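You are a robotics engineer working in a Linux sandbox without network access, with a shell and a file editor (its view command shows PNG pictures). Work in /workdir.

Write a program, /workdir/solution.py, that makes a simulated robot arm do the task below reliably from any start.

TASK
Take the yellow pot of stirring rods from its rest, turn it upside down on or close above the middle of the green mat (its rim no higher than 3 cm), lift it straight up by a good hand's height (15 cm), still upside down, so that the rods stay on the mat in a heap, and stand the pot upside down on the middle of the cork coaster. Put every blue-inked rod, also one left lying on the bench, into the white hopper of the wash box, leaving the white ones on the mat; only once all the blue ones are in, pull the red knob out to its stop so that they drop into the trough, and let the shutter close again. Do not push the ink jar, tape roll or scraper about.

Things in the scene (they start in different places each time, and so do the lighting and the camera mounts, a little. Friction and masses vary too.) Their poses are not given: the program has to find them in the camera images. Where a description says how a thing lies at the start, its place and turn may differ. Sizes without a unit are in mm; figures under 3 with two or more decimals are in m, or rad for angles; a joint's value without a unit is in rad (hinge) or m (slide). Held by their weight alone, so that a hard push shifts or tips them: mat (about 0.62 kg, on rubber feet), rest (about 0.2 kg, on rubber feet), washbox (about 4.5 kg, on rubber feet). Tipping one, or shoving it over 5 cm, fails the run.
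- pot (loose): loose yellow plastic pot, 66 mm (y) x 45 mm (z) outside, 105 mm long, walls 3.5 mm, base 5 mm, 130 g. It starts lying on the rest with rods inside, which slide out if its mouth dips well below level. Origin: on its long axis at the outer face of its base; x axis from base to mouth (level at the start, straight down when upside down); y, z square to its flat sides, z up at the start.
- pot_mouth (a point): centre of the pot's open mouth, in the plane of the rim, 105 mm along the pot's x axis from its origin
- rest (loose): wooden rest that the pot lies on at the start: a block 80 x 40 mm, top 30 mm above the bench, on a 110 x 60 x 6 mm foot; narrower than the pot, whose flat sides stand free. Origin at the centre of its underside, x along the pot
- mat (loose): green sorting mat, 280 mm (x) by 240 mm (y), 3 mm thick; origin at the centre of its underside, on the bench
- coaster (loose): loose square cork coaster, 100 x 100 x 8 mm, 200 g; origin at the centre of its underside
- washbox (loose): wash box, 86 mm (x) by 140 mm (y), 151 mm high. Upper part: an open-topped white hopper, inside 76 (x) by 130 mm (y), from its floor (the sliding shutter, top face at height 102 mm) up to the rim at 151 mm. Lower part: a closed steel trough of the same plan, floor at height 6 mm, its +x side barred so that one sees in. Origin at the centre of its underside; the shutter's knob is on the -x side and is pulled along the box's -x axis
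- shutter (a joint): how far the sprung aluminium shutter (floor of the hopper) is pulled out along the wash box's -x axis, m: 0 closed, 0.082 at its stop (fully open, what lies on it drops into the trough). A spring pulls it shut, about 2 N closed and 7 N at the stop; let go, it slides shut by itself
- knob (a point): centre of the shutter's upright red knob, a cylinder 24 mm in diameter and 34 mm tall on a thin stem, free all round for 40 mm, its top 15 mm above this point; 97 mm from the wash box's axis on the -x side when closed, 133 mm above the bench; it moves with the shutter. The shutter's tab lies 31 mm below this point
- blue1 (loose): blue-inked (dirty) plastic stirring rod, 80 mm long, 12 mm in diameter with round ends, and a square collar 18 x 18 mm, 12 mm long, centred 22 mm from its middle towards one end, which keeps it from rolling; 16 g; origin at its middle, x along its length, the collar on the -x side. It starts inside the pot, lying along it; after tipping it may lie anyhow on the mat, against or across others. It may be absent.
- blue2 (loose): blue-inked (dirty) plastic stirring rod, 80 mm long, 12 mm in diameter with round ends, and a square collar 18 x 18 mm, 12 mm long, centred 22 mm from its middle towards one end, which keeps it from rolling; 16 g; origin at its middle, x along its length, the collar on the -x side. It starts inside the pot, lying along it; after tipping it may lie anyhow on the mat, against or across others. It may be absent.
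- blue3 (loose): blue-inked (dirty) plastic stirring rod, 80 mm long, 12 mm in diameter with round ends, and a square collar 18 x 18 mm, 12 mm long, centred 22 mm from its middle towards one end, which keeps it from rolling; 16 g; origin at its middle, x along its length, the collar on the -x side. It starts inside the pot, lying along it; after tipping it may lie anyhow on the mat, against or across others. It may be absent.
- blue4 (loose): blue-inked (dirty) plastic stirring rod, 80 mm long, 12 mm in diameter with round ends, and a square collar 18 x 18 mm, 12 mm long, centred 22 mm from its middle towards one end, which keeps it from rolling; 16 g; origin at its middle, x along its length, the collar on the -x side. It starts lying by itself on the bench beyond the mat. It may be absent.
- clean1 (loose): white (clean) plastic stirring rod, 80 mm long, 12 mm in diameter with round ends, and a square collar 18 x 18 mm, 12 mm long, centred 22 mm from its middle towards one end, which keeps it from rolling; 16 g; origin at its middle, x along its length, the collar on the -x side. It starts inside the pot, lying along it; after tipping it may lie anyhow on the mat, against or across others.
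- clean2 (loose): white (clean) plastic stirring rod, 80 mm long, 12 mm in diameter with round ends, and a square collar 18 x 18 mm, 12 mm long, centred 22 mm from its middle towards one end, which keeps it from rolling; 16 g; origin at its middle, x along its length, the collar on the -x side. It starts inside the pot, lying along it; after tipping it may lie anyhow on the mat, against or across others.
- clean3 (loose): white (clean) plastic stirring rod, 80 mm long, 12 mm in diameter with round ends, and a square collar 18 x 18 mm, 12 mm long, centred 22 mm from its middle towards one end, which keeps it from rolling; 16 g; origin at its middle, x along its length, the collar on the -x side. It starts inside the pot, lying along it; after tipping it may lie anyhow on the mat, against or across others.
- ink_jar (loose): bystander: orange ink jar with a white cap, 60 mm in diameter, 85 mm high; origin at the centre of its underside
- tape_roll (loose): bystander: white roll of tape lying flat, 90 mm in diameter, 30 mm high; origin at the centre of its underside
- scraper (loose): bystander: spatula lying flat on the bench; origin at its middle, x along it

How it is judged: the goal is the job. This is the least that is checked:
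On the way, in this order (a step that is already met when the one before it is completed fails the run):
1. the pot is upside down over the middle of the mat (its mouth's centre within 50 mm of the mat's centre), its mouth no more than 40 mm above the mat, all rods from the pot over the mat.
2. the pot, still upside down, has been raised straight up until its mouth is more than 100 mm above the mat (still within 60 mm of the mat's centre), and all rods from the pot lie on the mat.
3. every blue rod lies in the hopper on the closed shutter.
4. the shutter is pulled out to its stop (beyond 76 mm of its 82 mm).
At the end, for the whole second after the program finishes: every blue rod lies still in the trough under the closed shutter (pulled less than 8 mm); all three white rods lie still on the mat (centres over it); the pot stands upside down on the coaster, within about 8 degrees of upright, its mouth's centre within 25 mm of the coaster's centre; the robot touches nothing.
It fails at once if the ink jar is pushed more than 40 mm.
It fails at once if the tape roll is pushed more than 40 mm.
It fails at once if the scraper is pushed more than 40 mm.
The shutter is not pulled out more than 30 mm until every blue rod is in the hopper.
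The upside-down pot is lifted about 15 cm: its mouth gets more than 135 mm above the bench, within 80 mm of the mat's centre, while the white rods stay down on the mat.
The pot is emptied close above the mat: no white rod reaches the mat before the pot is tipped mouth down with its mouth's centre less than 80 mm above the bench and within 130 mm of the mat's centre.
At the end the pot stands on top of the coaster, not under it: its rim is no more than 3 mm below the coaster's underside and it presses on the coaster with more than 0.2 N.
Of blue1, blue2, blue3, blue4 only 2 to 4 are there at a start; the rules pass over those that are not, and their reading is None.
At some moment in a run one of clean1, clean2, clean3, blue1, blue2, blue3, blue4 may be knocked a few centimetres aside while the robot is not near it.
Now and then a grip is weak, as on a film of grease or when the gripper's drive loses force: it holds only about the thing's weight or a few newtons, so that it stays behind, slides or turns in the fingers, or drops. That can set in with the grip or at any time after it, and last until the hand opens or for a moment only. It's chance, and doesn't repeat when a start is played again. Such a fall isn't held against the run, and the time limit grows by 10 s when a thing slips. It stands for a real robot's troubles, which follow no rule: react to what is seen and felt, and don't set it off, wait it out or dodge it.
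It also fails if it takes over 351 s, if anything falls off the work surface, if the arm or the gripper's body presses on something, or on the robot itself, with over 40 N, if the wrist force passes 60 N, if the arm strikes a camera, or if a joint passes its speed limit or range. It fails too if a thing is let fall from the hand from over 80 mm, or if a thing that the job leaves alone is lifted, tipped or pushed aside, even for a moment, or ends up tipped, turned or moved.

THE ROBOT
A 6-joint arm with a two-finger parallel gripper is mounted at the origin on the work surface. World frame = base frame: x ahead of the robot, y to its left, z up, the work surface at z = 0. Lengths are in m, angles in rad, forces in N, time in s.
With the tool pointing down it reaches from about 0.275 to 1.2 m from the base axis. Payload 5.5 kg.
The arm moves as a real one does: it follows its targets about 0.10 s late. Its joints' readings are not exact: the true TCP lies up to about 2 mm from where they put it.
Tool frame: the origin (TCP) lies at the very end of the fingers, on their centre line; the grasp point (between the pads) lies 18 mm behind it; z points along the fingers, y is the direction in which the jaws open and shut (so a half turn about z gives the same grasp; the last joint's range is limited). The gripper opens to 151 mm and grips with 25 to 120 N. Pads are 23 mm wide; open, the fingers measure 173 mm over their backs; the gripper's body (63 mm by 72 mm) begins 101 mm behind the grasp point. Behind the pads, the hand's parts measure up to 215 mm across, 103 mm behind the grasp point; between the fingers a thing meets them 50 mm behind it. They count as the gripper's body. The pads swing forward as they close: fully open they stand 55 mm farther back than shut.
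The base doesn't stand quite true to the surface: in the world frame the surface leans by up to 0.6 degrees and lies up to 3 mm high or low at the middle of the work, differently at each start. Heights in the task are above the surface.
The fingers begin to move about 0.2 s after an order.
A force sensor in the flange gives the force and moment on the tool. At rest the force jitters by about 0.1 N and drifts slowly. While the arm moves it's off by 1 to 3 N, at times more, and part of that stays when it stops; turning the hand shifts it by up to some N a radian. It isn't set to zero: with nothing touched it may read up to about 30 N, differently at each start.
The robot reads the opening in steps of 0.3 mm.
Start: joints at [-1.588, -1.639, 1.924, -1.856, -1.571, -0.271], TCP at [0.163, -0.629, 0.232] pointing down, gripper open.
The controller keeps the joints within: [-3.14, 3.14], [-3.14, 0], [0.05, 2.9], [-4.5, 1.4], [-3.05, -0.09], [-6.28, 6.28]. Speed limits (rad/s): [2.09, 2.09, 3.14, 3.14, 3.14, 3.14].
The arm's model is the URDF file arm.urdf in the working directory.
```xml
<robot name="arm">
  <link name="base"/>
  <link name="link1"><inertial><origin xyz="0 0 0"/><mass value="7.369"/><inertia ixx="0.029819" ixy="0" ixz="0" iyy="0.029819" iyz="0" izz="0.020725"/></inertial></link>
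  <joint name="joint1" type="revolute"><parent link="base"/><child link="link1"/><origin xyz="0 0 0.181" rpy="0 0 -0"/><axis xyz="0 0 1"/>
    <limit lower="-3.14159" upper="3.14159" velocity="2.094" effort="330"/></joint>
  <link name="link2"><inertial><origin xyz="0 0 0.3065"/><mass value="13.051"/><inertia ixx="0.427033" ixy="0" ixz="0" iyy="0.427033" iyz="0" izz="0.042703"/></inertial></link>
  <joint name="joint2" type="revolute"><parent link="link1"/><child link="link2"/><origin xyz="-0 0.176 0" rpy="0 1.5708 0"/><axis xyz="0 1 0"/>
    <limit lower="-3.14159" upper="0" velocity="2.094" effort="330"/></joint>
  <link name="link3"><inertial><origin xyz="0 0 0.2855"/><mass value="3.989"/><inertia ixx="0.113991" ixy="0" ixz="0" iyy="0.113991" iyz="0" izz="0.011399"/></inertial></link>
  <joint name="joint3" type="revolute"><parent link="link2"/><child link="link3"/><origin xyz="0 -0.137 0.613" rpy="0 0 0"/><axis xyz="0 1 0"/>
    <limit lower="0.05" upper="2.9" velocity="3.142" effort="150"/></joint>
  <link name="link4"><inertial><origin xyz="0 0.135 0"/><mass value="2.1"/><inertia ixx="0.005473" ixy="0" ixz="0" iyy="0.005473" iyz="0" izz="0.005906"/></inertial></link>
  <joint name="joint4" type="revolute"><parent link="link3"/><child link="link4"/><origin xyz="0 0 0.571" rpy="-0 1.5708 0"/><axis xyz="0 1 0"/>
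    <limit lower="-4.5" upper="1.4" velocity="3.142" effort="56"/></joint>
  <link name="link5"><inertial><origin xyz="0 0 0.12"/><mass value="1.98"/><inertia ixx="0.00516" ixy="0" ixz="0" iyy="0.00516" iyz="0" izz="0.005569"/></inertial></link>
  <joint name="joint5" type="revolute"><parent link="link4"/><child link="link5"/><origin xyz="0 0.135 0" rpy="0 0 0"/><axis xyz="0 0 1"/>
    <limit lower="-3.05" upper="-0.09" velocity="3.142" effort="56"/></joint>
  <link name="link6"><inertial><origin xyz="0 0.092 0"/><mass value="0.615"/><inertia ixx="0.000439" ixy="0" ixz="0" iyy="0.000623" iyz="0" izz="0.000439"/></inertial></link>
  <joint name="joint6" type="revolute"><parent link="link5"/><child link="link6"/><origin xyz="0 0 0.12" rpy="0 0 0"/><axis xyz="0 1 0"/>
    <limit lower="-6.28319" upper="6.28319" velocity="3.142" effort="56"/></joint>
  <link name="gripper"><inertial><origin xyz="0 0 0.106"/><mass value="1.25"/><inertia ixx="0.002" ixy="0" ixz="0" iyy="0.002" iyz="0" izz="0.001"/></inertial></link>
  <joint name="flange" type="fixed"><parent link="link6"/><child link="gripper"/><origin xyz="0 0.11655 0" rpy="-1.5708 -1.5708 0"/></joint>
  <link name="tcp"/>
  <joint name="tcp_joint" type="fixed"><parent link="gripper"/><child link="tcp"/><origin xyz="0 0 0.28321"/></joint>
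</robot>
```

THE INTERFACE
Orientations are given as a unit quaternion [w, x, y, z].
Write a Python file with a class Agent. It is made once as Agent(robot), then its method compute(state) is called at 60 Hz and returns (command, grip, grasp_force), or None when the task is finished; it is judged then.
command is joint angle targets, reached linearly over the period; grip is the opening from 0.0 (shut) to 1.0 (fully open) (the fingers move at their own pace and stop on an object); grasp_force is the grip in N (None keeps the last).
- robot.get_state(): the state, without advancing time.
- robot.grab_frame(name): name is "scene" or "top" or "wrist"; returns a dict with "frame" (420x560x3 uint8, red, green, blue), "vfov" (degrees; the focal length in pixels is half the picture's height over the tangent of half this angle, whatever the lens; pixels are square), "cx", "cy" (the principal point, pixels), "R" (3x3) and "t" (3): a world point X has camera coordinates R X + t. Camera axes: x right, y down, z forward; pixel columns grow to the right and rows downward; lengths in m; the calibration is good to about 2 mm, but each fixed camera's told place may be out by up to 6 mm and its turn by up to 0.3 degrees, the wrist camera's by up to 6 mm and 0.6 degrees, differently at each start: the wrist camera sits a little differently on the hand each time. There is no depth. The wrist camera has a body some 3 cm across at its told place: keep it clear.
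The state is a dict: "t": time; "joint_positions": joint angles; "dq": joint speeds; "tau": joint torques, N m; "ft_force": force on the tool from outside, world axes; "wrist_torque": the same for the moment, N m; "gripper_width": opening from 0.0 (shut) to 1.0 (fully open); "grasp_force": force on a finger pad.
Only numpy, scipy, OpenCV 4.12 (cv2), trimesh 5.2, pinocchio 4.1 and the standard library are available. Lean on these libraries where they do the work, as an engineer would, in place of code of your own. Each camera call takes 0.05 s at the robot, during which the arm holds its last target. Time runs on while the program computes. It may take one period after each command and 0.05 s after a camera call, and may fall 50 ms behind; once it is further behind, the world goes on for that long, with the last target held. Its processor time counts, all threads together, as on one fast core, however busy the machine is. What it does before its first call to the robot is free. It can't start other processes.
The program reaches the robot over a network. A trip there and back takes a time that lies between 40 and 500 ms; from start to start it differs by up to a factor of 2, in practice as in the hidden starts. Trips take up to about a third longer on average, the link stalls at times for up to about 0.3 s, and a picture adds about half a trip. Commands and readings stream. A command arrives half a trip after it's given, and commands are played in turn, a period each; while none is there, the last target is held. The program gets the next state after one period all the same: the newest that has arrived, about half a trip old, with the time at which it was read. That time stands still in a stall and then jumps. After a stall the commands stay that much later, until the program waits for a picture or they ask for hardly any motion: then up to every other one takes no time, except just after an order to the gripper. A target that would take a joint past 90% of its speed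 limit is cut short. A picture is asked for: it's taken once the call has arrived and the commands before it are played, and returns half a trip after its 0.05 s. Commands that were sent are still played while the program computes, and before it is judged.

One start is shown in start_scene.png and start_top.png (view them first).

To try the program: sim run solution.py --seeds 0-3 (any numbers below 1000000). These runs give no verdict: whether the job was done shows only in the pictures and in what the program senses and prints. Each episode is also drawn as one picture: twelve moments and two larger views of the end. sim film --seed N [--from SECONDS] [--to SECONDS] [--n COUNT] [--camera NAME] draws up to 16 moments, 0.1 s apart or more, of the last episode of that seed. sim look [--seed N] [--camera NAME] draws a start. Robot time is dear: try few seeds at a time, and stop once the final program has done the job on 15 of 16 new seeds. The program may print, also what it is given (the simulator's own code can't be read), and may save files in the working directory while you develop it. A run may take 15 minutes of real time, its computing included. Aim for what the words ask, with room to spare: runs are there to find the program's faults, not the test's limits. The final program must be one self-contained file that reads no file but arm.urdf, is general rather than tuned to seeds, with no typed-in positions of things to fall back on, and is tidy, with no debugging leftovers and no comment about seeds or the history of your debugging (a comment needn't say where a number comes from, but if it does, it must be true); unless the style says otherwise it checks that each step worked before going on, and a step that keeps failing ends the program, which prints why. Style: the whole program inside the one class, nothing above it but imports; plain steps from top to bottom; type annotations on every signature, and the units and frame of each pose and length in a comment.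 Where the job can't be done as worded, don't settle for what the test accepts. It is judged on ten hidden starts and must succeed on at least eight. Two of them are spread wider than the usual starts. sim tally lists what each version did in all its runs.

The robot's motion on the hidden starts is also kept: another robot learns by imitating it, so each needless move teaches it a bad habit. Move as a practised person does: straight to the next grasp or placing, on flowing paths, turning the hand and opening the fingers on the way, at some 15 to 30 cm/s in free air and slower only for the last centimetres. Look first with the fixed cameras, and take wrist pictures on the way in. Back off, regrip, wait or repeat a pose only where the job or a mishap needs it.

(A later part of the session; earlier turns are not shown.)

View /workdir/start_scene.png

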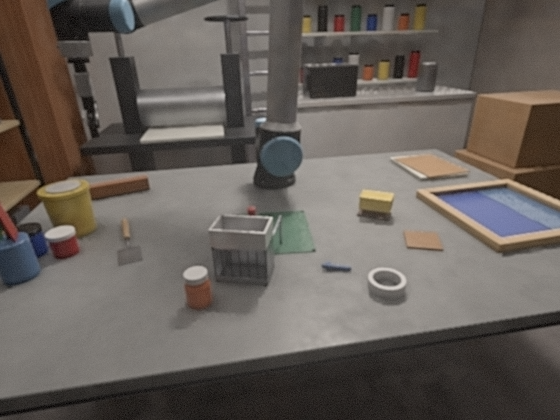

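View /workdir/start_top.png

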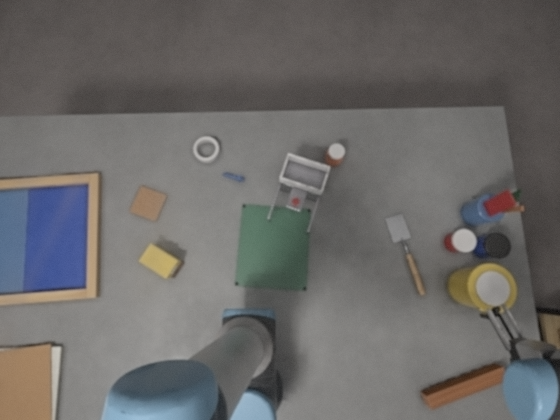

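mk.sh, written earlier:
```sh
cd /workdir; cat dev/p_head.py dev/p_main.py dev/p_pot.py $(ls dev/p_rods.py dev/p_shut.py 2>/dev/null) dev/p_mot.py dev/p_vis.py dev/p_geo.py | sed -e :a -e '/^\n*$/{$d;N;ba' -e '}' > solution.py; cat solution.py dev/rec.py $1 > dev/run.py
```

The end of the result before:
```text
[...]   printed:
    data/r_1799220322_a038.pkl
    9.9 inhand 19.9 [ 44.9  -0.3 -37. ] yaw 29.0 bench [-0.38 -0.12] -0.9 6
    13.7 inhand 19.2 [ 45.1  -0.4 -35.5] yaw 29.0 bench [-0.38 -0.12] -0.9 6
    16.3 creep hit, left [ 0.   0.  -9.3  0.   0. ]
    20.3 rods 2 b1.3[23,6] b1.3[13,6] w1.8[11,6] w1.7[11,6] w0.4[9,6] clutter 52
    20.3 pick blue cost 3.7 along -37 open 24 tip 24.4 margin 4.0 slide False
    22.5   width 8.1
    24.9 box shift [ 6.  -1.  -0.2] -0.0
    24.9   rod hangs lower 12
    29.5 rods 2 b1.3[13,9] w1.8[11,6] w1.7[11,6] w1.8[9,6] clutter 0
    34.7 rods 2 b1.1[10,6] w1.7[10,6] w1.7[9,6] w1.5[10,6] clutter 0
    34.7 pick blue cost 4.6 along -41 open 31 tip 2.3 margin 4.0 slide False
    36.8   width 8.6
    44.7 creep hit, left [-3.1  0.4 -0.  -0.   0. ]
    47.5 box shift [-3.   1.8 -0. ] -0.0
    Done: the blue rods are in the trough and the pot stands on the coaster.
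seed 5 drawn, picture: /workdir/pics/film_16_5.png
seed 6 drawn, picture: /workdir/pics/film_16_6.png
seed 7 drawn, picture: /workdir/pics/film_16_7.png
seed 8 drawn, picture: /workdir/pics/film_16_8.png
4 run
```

```bash
cd /workdir; cat > dev/pk.py <<'E'
from k import *
import sys
from scipy.ndimage import median_filter
for fn in sys.argv[1:]:
    S,F=load(fn); f=np.array([s[0]['ft_force'] for s in S]); d=f-np.median(f,0); n=np.linalg.norm(d,axis=1); out=[]; i=0
    while i<len(n):
        if n[i]>15:
            j=i
            while j<len(n) and n[j]>10: j+=1
            k=i+n[i:j].argmax(); out.append(f"{S[k][0]['t']:.1f} {d[k].round()} {'/'.join(S[k][4][1:])}"); i=j
        i+=1
    print(fn,*out,sep='\n   ')
E
python dev/pk.py data/r_*; cat > dev/t4.py <<'E'
from t3 import *
ims=[]; t0,t1=map(float,sys.argv[1:3])
for fn in sys.argv[3:]:
  S,F=load(fn); I=[i for i,f in enumerate(F) if f['tag']=='inspect']; groups=[]
  for i in I:
    if groups and groups[-1][-1]==i-1 and len(groups[-1])<2 and F[i]['st']['t']-F[i-1]['st']['t']<1.9: groups[-1].append(i)
    else: groups.append([i])
  for g in groups:
    fs=[F[i] for i in g]
    if not t0<fs[-1]['st']['t']<t1: continue
    vs=[V(f) for f in fs]; p=fs[-1]['p']; c=p[:3]-.055*a.heading(p[3]); c[2]=a.floor_height(c); a.sightings=[]; rods=a.find_rods(vs,c)
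    print(fn[-8:],fs[-1]['st']['t'],' '.join(f"{x.colour[0]}{x.score:.1f}[{(x.ends[0,2]-x.floor)*1e3:.0f},{(x.ends[1,2]-x.floor)*1e3:.0f}]" for x in rods),len(a.clutter))
    for v in vs[-1:]:
        for u in a.project(v,a.clutter).astype(int): cv2.circle(v.rgb,tuple(u.tolist()),1,(255,0,255),-1)
    ims+=[rodpic(vs[0],rods,c=c),rodpic(vs[-1],rods,c=c)]
sheet(ims,4)
E
sed -i 's/x=int(np.clip(u\[0\]-110,0,340)); y=int(np.clip(u\[1\]-100,0,220))/x=int(np.clip(u[0]-120,0,320)); y=int(np.clip(u[1]-110,0,200))/; s/crop=(x,y,x+220,y+200)/crop=(x,y,x+240,y+220)/' dev/t3.py;  python dev/t4.py 0 100 data/r_*
```

View /workdir/m.png

```text
data/r_1799220321_432e.pkl
   7.4 [-8. -6. 27.] empty_pot_and_put_it_down/take_pot/close_fingers
   16.6 [ 2.  1. 35.] empty_pot_and_put_it_down/stand_pot_on_coaster/open_fingers
   40.3 [16. -4. -7.] work_shutter/wait
data/r_1799220321_e68d.pkl
   16.5 [ 6.  6. 22.] empty_pot_and_put_it_down/stand_pot_on_coaster/open_fingers
   38.3 [14. -6. -5.] work_shutter/wait
   40.0 [-20.  14.  28.] work_shutter/open_fingers
data/r_1799220322_1248.pkl
   16.0 [ 5.  3. 26.] empty_pot_and_put_it_down/stand_pot_on_coaster/open_fingers
   45.9 [17. -2. -6.] work_shutter/wait
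data/r_1799220322_a038.pkl
   16.4 [ 8.  5. 26.] empty_pot_and_put_it_down/stand_pot_on_coaster/open_fingers
   40.7 [ 15.  -9. -14.] work_shutter/travel/move/command
   42.1 [-38.   3.  37.] work_shutter/close_fingers
   44.8 [15. -5. -4.] work_shutter/wait
   46.3 [-27.  -4.  26.] work_shutter/open_fingers
432e.pkl 20.6417 b0.9[11,6] b1.1[10,6] w1.8[9,6] w1.8[9,6] w1.7[10,6] 0
432e.pkl 29.9583 b1.1[13,6] w1.8[10,6] w1.7[11,6] 63
e68d.pkl 20.5333 b1.3[9,6] w1.8[9,6] w1.4[9,6] w1.8[9,6] 11
e68d.pkl 28.5417 b1.3[9,6] 0
1248.pkl 19.775 b1.5[27,6] b1.3[11,6] b1.2[9,6] w1.8[9,6] w1.7[10,6] w1.1[9,7] 3
1248.pkl 28.5833 b1.5[26,8] b1.2[9,6] w1.8[9,8] w1.8[10,7] w0.4[10,6] 42
1248.pkl 36.9 b1.2[10,6] w1.8[9,6] w1.6[11,7] w1.8[10,6] 0
a038.pkl 20.325 b1.3[23,6] b1.3[12,6] w1.8[10,6] w1.7[10,6] w0.4[9,6] 52
a038.pkl 29.4917 b1.3[12,9] w1.8[10,6] w1.7[10,6] w1.8[9,6] 0
a038.pkl 34.7083 b1.1[9,6] w1.7[10,6] w1.7[9,6] w1.5[10,6] 0
```

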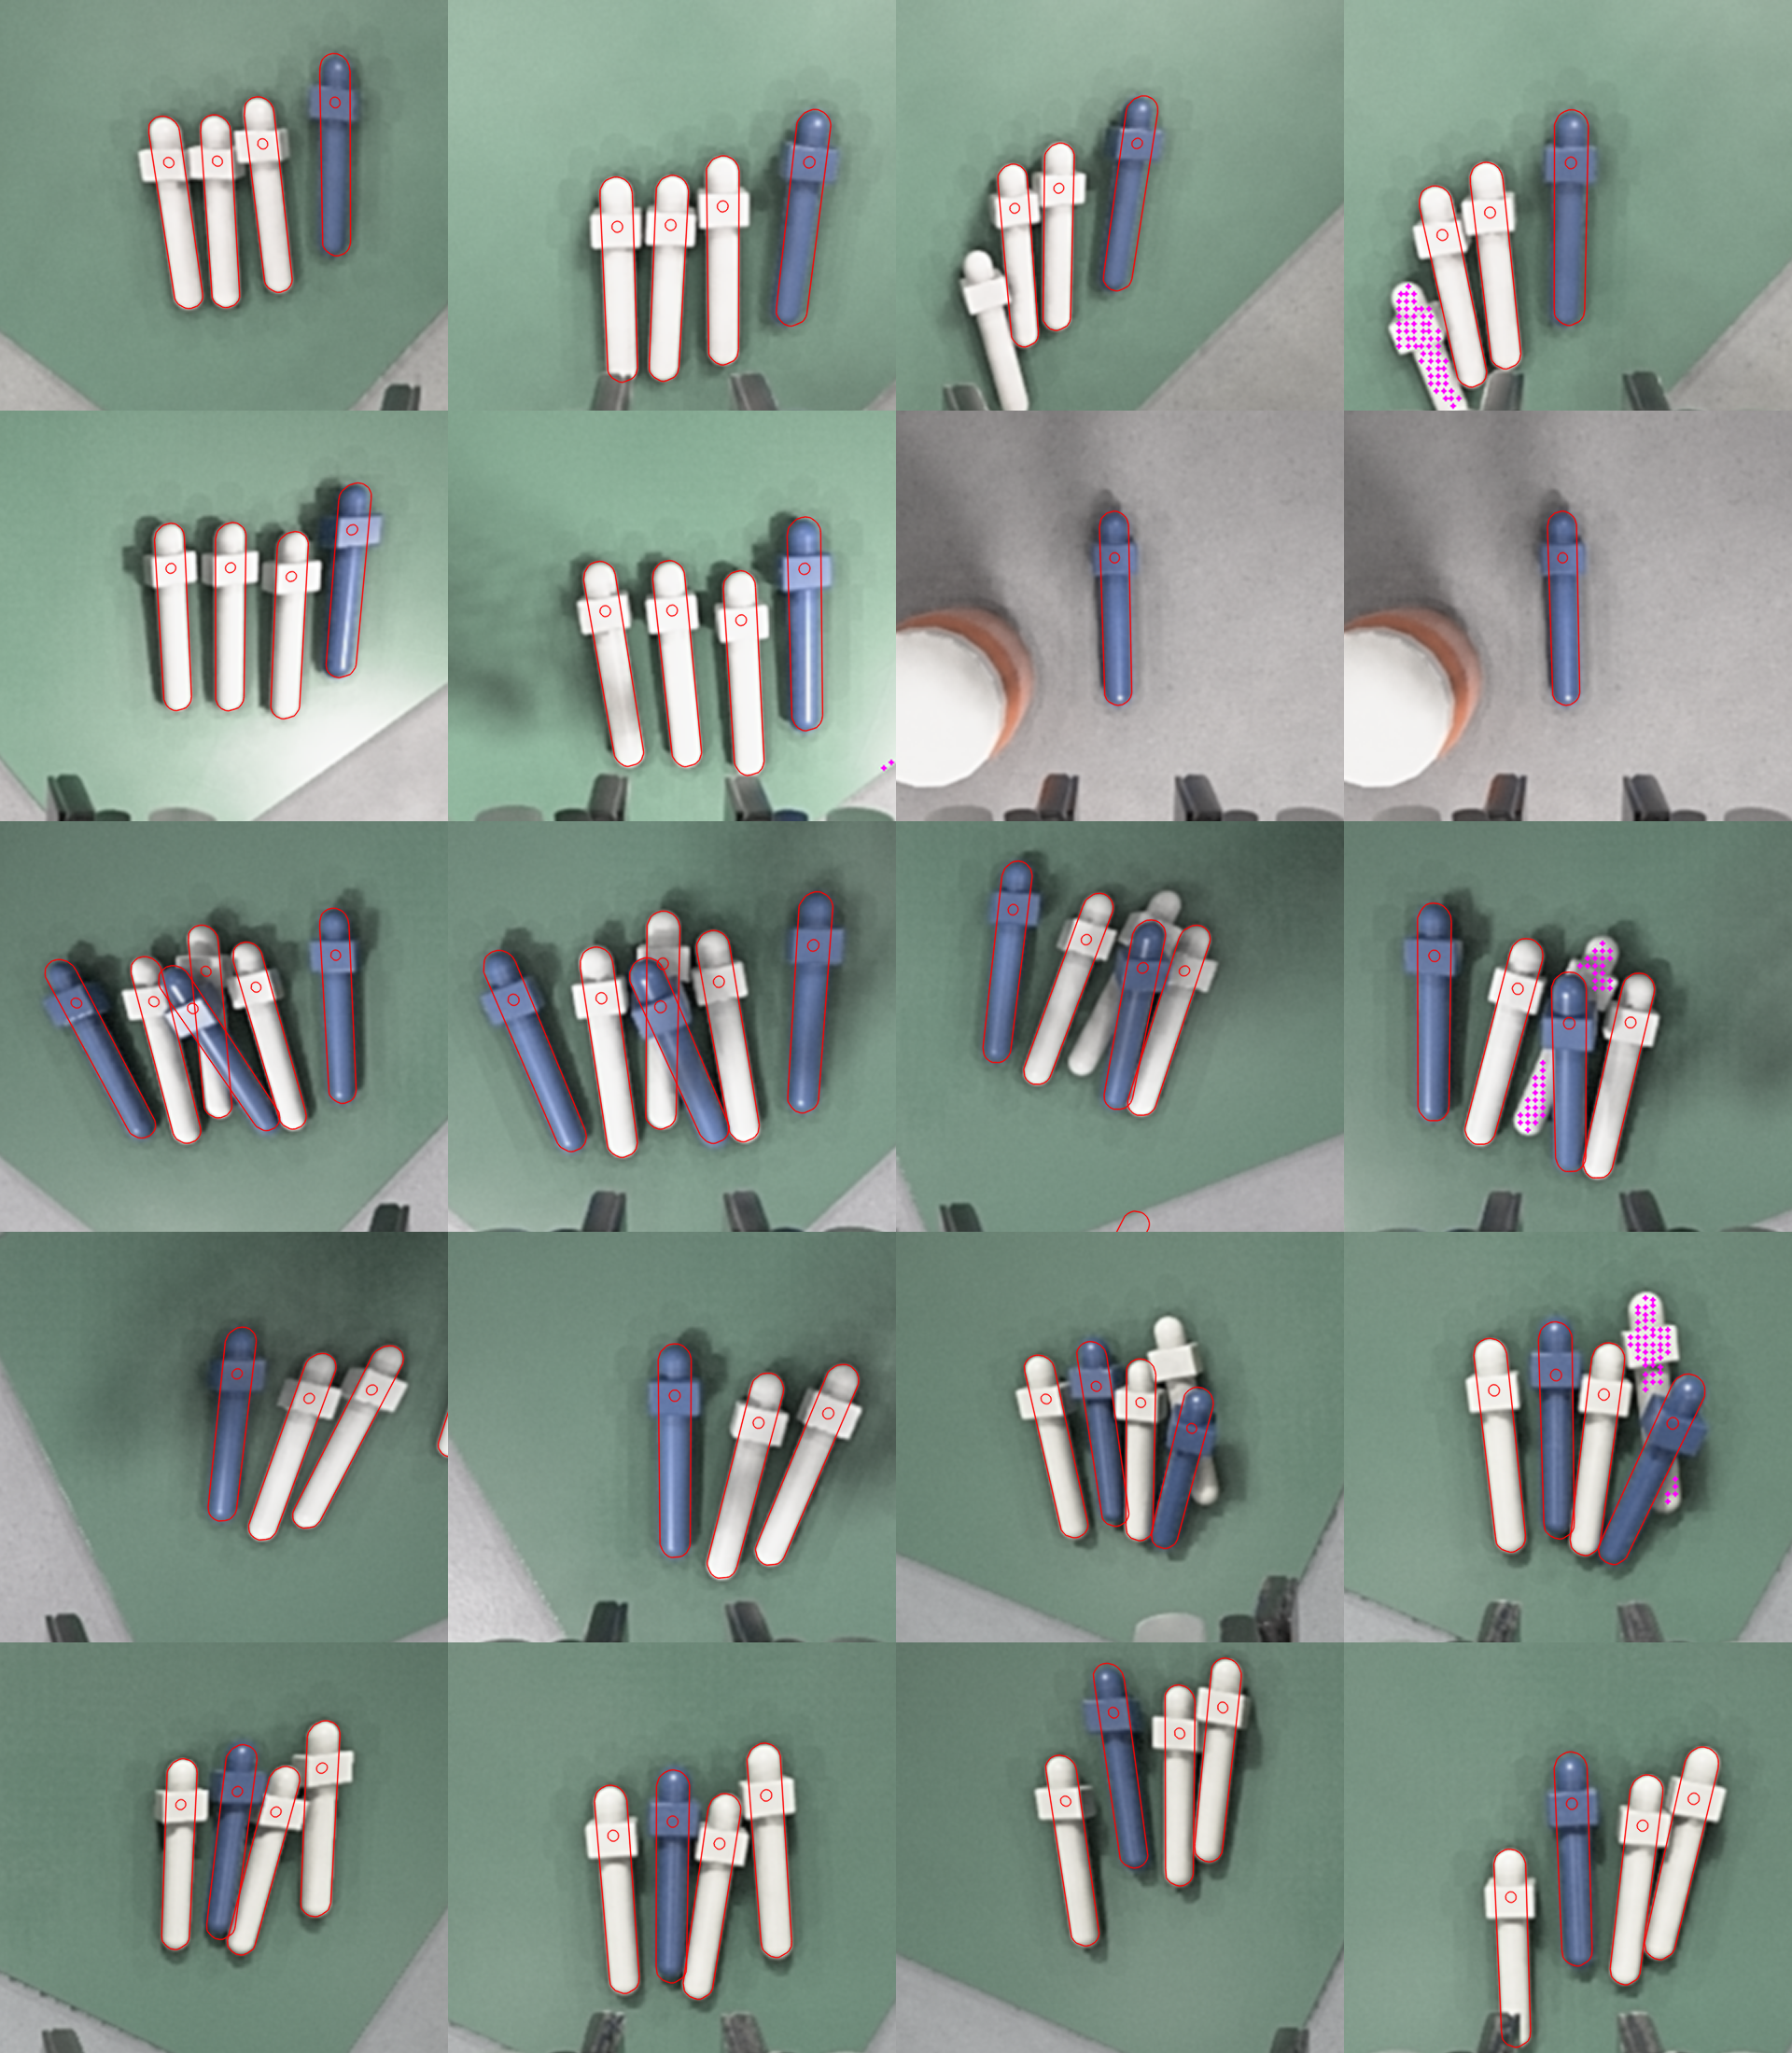

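```bash
cd /workdir; python - <<'E'
import sys; sys.path.insert(0,'dev')
from ed import *
H='p_head.py';T='p_mot.py';S='p_rodsee.py';R='p_rods.py';M='p_main.py';V='p_vis.py';U='p_shut.py';P='p_pot.py'
rep(S,"cv2.resize(cv2.morphologyEx(small, cv2.MORPH_CLOSE, np.ones((23, 23))), value.shape[::-1])","cv2.resize(cv2.erode(cv2.dilate(small, np.ones((23, 23))), np.ones((25, 25))), value.shape[::-1])")
sub(S,"            guesses = self.rod_guesses(views[-1], views[-1].layers","                middle = guesses",'''            guesses, fresh = np.zeros((0, 2, 3)), False
            for _ in range(most + 2):
                if sum(rod.colour == colour for rod in found) == most:
                    break
                scores = self.rod_match(views[-1], guesses) if len(guesses) else np.zeros(1)
                if scores.max() < 1.0 and not fresh:
                    guesses, fresh = self.rod_guesses(views[-1], around), True
                    scores = self.rod_match(views[-1], guesses) if len(guesses) else np.zeros(1)
                if scores.max() < 0.2:
                    break
''')
rep(S,"                centres, radii = self.rod_balls(rod)\n","                fresh, (centres, radii) = False, self.rod_balls(rod)\n")
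sub(S,"    def rod_guesses","        cells =",'''    def rod_guesses(self, view: SimpleNamespace, around: np.ndarray) -> np.ndarray:
        """Rough rods that lie flat near a place: the stripes in the view's layer of evidence."""
        evidence, responses = np.ascontiguousarray(view.layers[..., 3]), []
        if np.sum(evidence > 0.5) < 150:
            return np.zeros((0, 2, 3))
        frames = [self.placement(around + 0.012 * self.UP, [0, 0, yaw]) for yaw in np.radians(np.arange(0, 180, 6))]
''')
sub(T,"    def travel","    def command",'''    def travel(self, goal: np.ndarray, opening: float, then: Legs = ()) -> Step:
        """Leave what has been let go, and flow on to `goal` and beyond, changing the opening (m)."""
        out, self.way_out = self.way_out, []
        legs = self.route(out[-1][0] if out else self.pose, goal, opening)
        yield from self.move([*out, *legs, *then], opening=opening, after=len(out))

''')
rep(T,"goal: np.ndarray, room: float = 0.025,\n","goal: np.ndarray, opening: float, room: float = 0.025,\n")
rep(T,"        opening = self.held_width or max(self.grip, self.opening())\n","        opening = max(opening, self.opening())\n")
rep(T,"blend: float = 0.4) -> Step:","blend: float = 0.4, opening: float | None = None,\n             after: int = 0) -> Step:")
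rep(T,"""change speed. Raises Slip, after braking, if the thing
        being carried is lost on the way.""","""change speed. The fingers go to `opening` (m) `after`
        some number of legs. Raises Slip, after braking, if the thing carried is lost on the way.""")
rep(T,"""self.joints
        for goal, speed in legs:
""","""self.joints
        starts = []
        for goal, speed in legs:
            starts.append(times[-1])
""")
rep(T,"            tick += 1\n","            tick += 1\n            if opening is not None and tick > starts[after] * self.RATE:\n                self.grip = opening\n")
rep(P,"        self.grip = 2 * self.pot_box[1, 1] + 0.032\n","")
rep(P,"self.travel(self.shifted(self.pot_grasp(0.05), 0.06))","self.travel(self.shifted(self.pot_grasp(0.05), 0.06), 2 * self.pot_box[1, 1] + 0.032)")
rep(P,"close_fingers(40.0)","close_fingers(32.0)")
rep(P,"self.route(lifted, over, ignore","self.route(lifted, over, self.held_width, ignore")
rep(P,"        yield from self.measure_pot_in_hand()\n        self.emptied","        self.emptied")
sub(P,"        return [self.shifted(down, 0.06), self.shifted(down, 0.005), down]",'        self.places["pot"] = self.hand','''        return [self.shifted(down, 0.04), self.shifted(down, 0.003), down]

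    def stand_pot_on_coaster(self) -> Step:
        """Lower the upside-down pot on the coaster until it is felt, let go, and see that it stands."""
        yaw = self.best_yaw(self.coaster_poses, self.turning_cost)
        over = self.coaster_poses(yaw)[0]
        start = np.r_[self.pose[:2], max(self.pose[2], over[2]), self.pose[3:]]
        yield from self.move([(start, 0.2), *self.route(start, over, self.held_width, ignore=["pot"])])
        yield from self.measure_pot_in_hand()
        _, near, down = self.coaster_poses(yaw)
        yield from self.move([(self.shifted(down, 0.015), 0.12), (near, 0.06)], 0.3)
        yield from self.creep(self.shifted(down, -0.007), 1.5, self.UP, 2.0)
''')
rep(P,"6 cm above the coaster","4 cm above the coaster")
rep(R,"        self.grip = 0.03\n","")
rep(R,"self.clearance(pose, self.grip) < 0.018","self.clearance(pose, self.ROD_OPENING) < 0.018")
rep(R,"self.travel(beside)","self.travel(beside, self.ROD_OPENING)")
rep(R,"0.0, 0.07))","0.0, 0.07), self.ROD_OPENING)")
rep(R,"        self.grip = 0.0\n        yield from self.travel(self.shifted(start, 0.045), [","        yield from self.travel(self.shifted(start, 0.045), 0.0, [")
rep(R,"self.shifted(over, 0.012), 0.008)","self.shifted(over, 0.012), grasp.opening, 0.008)")
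rep(R,"self.route(lifted, over)","self.route(lifted, over, self.held_width)")
rep(H,"    POT_LEAN","    ROD_OPENING = 0.03  # m, on the way to a rod\n    POT_LEAN")
rep(U,"            self.grip = 0.042\n","")
rep(U,"self.travel(over, [","self.travel(over, 0.042, [")
rep(U,"close_fingers(40.0)","close_fingers(30.0)")
rep(U,"TRAVEL - 0.004)","TRAVEL - 0.0015)")
rep(U,"TRAVEL + 0.008), 1.4, -outward, 2.5)","TRAVEL + 0.0085), 2.2, -outward, 2.0)")
rep(U,"                yield from self.wait(0.4)\n","                yield from self.wait(0.3)\n")
rep(U,"self.move([(self.knob_pose(slack), 0.12)])\n            yield from self.open","self.move([(self.knob_pose(3 * slack), 0.12)])\n            yield from self.open")
rep(U,"yield from self.move([(over, 0.2), (","yield from self.move([(self.shifted(self.pose, 0.045), 0.2), (")
E
sh dev/mk.sh; python dev/t4.py 0 100 data/r_*; cat > dev/t6.py <<'E'
from t3 import *
S,F=load(glob.glob('data/r_*a038*')[0]); fs=[f for f in F if f['tag']=='inspect'][2:4]
vs=[V(f) for f in fs]; p=fs[-1]['p']; c=p[:3]-.055*a.heading(p[3]); c[2]=a.floor_height(c); a.joints=fs[-1]['q']; rods=a.find_rods(vs,c)
for r in rods: print(r.colour,(r.ends*1e3).round(1).ravel(),r.floor)
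for g in a.grasps_on(rods[0],rods): print(g.cost,g.pose,g.entry,a.clearance(g.pose,g.opening))
E
python dev/t6.py
```

```text
432e.pkl 20.6417 b0.9[11,6] b1.1[10,6] w1.8[9,6] w1.8[9,6] w1.7[10,6] 0
432e.pkl 29.9583 b1.1[13,6] w1.8[10,6] w1.7[11,6] w1.3[9,11] 1
e68d.pkl 20.5333 b1.3[9,6] w1.8[9,6] w1.3[9,6] w1.8[9,6] 9
e68d.pkl 28.5417 b1.3[9,6] 0
1248.pkl 19.775 b1.5[27,6] b1.3[11,6] b1.2[9,6] w1.8[9,6] w1.7[10,6] w1.1[9,7] 3
1248.pkl 28.5833 b1.5[26,8] b1.2[9,6] w1.8[9,8] w1.8[10,7] w0.4[12,10] 42
1248.pkl 36.9 b1.2[10,6] w1.8[9,6] w1.6[11,7] w1.8[10,6] 0
a038.pkl 20.325 b1.3[23,6] b1.3[12,6] w1.8[10,6] w1.7[10,6] w0.4[9,6] 52
a038.pkl 29.4917 b1.3[12,9] w1.8[10,6] w1.7[10,6] w1.8[9,6] 0
a038.pkl 34.7083 b1.1[9,6] w1.7[10,6] w1.7[9,6] w1.5[10,6] 0
blue [616.6 -34.3  14.1 664.7  -5.8  10.6] 0.002023101473549667
white [591.2  -9.9  12.5 635.2  24.4   7.9] 0.0021352921414369637
white [614.5 -15.3  12.3 665.6   7.2   7.7] 0.001977715897499122
white [632.4 -50.5  11.3 678.7 -19.2   7.8] 0.001956112987315879
```

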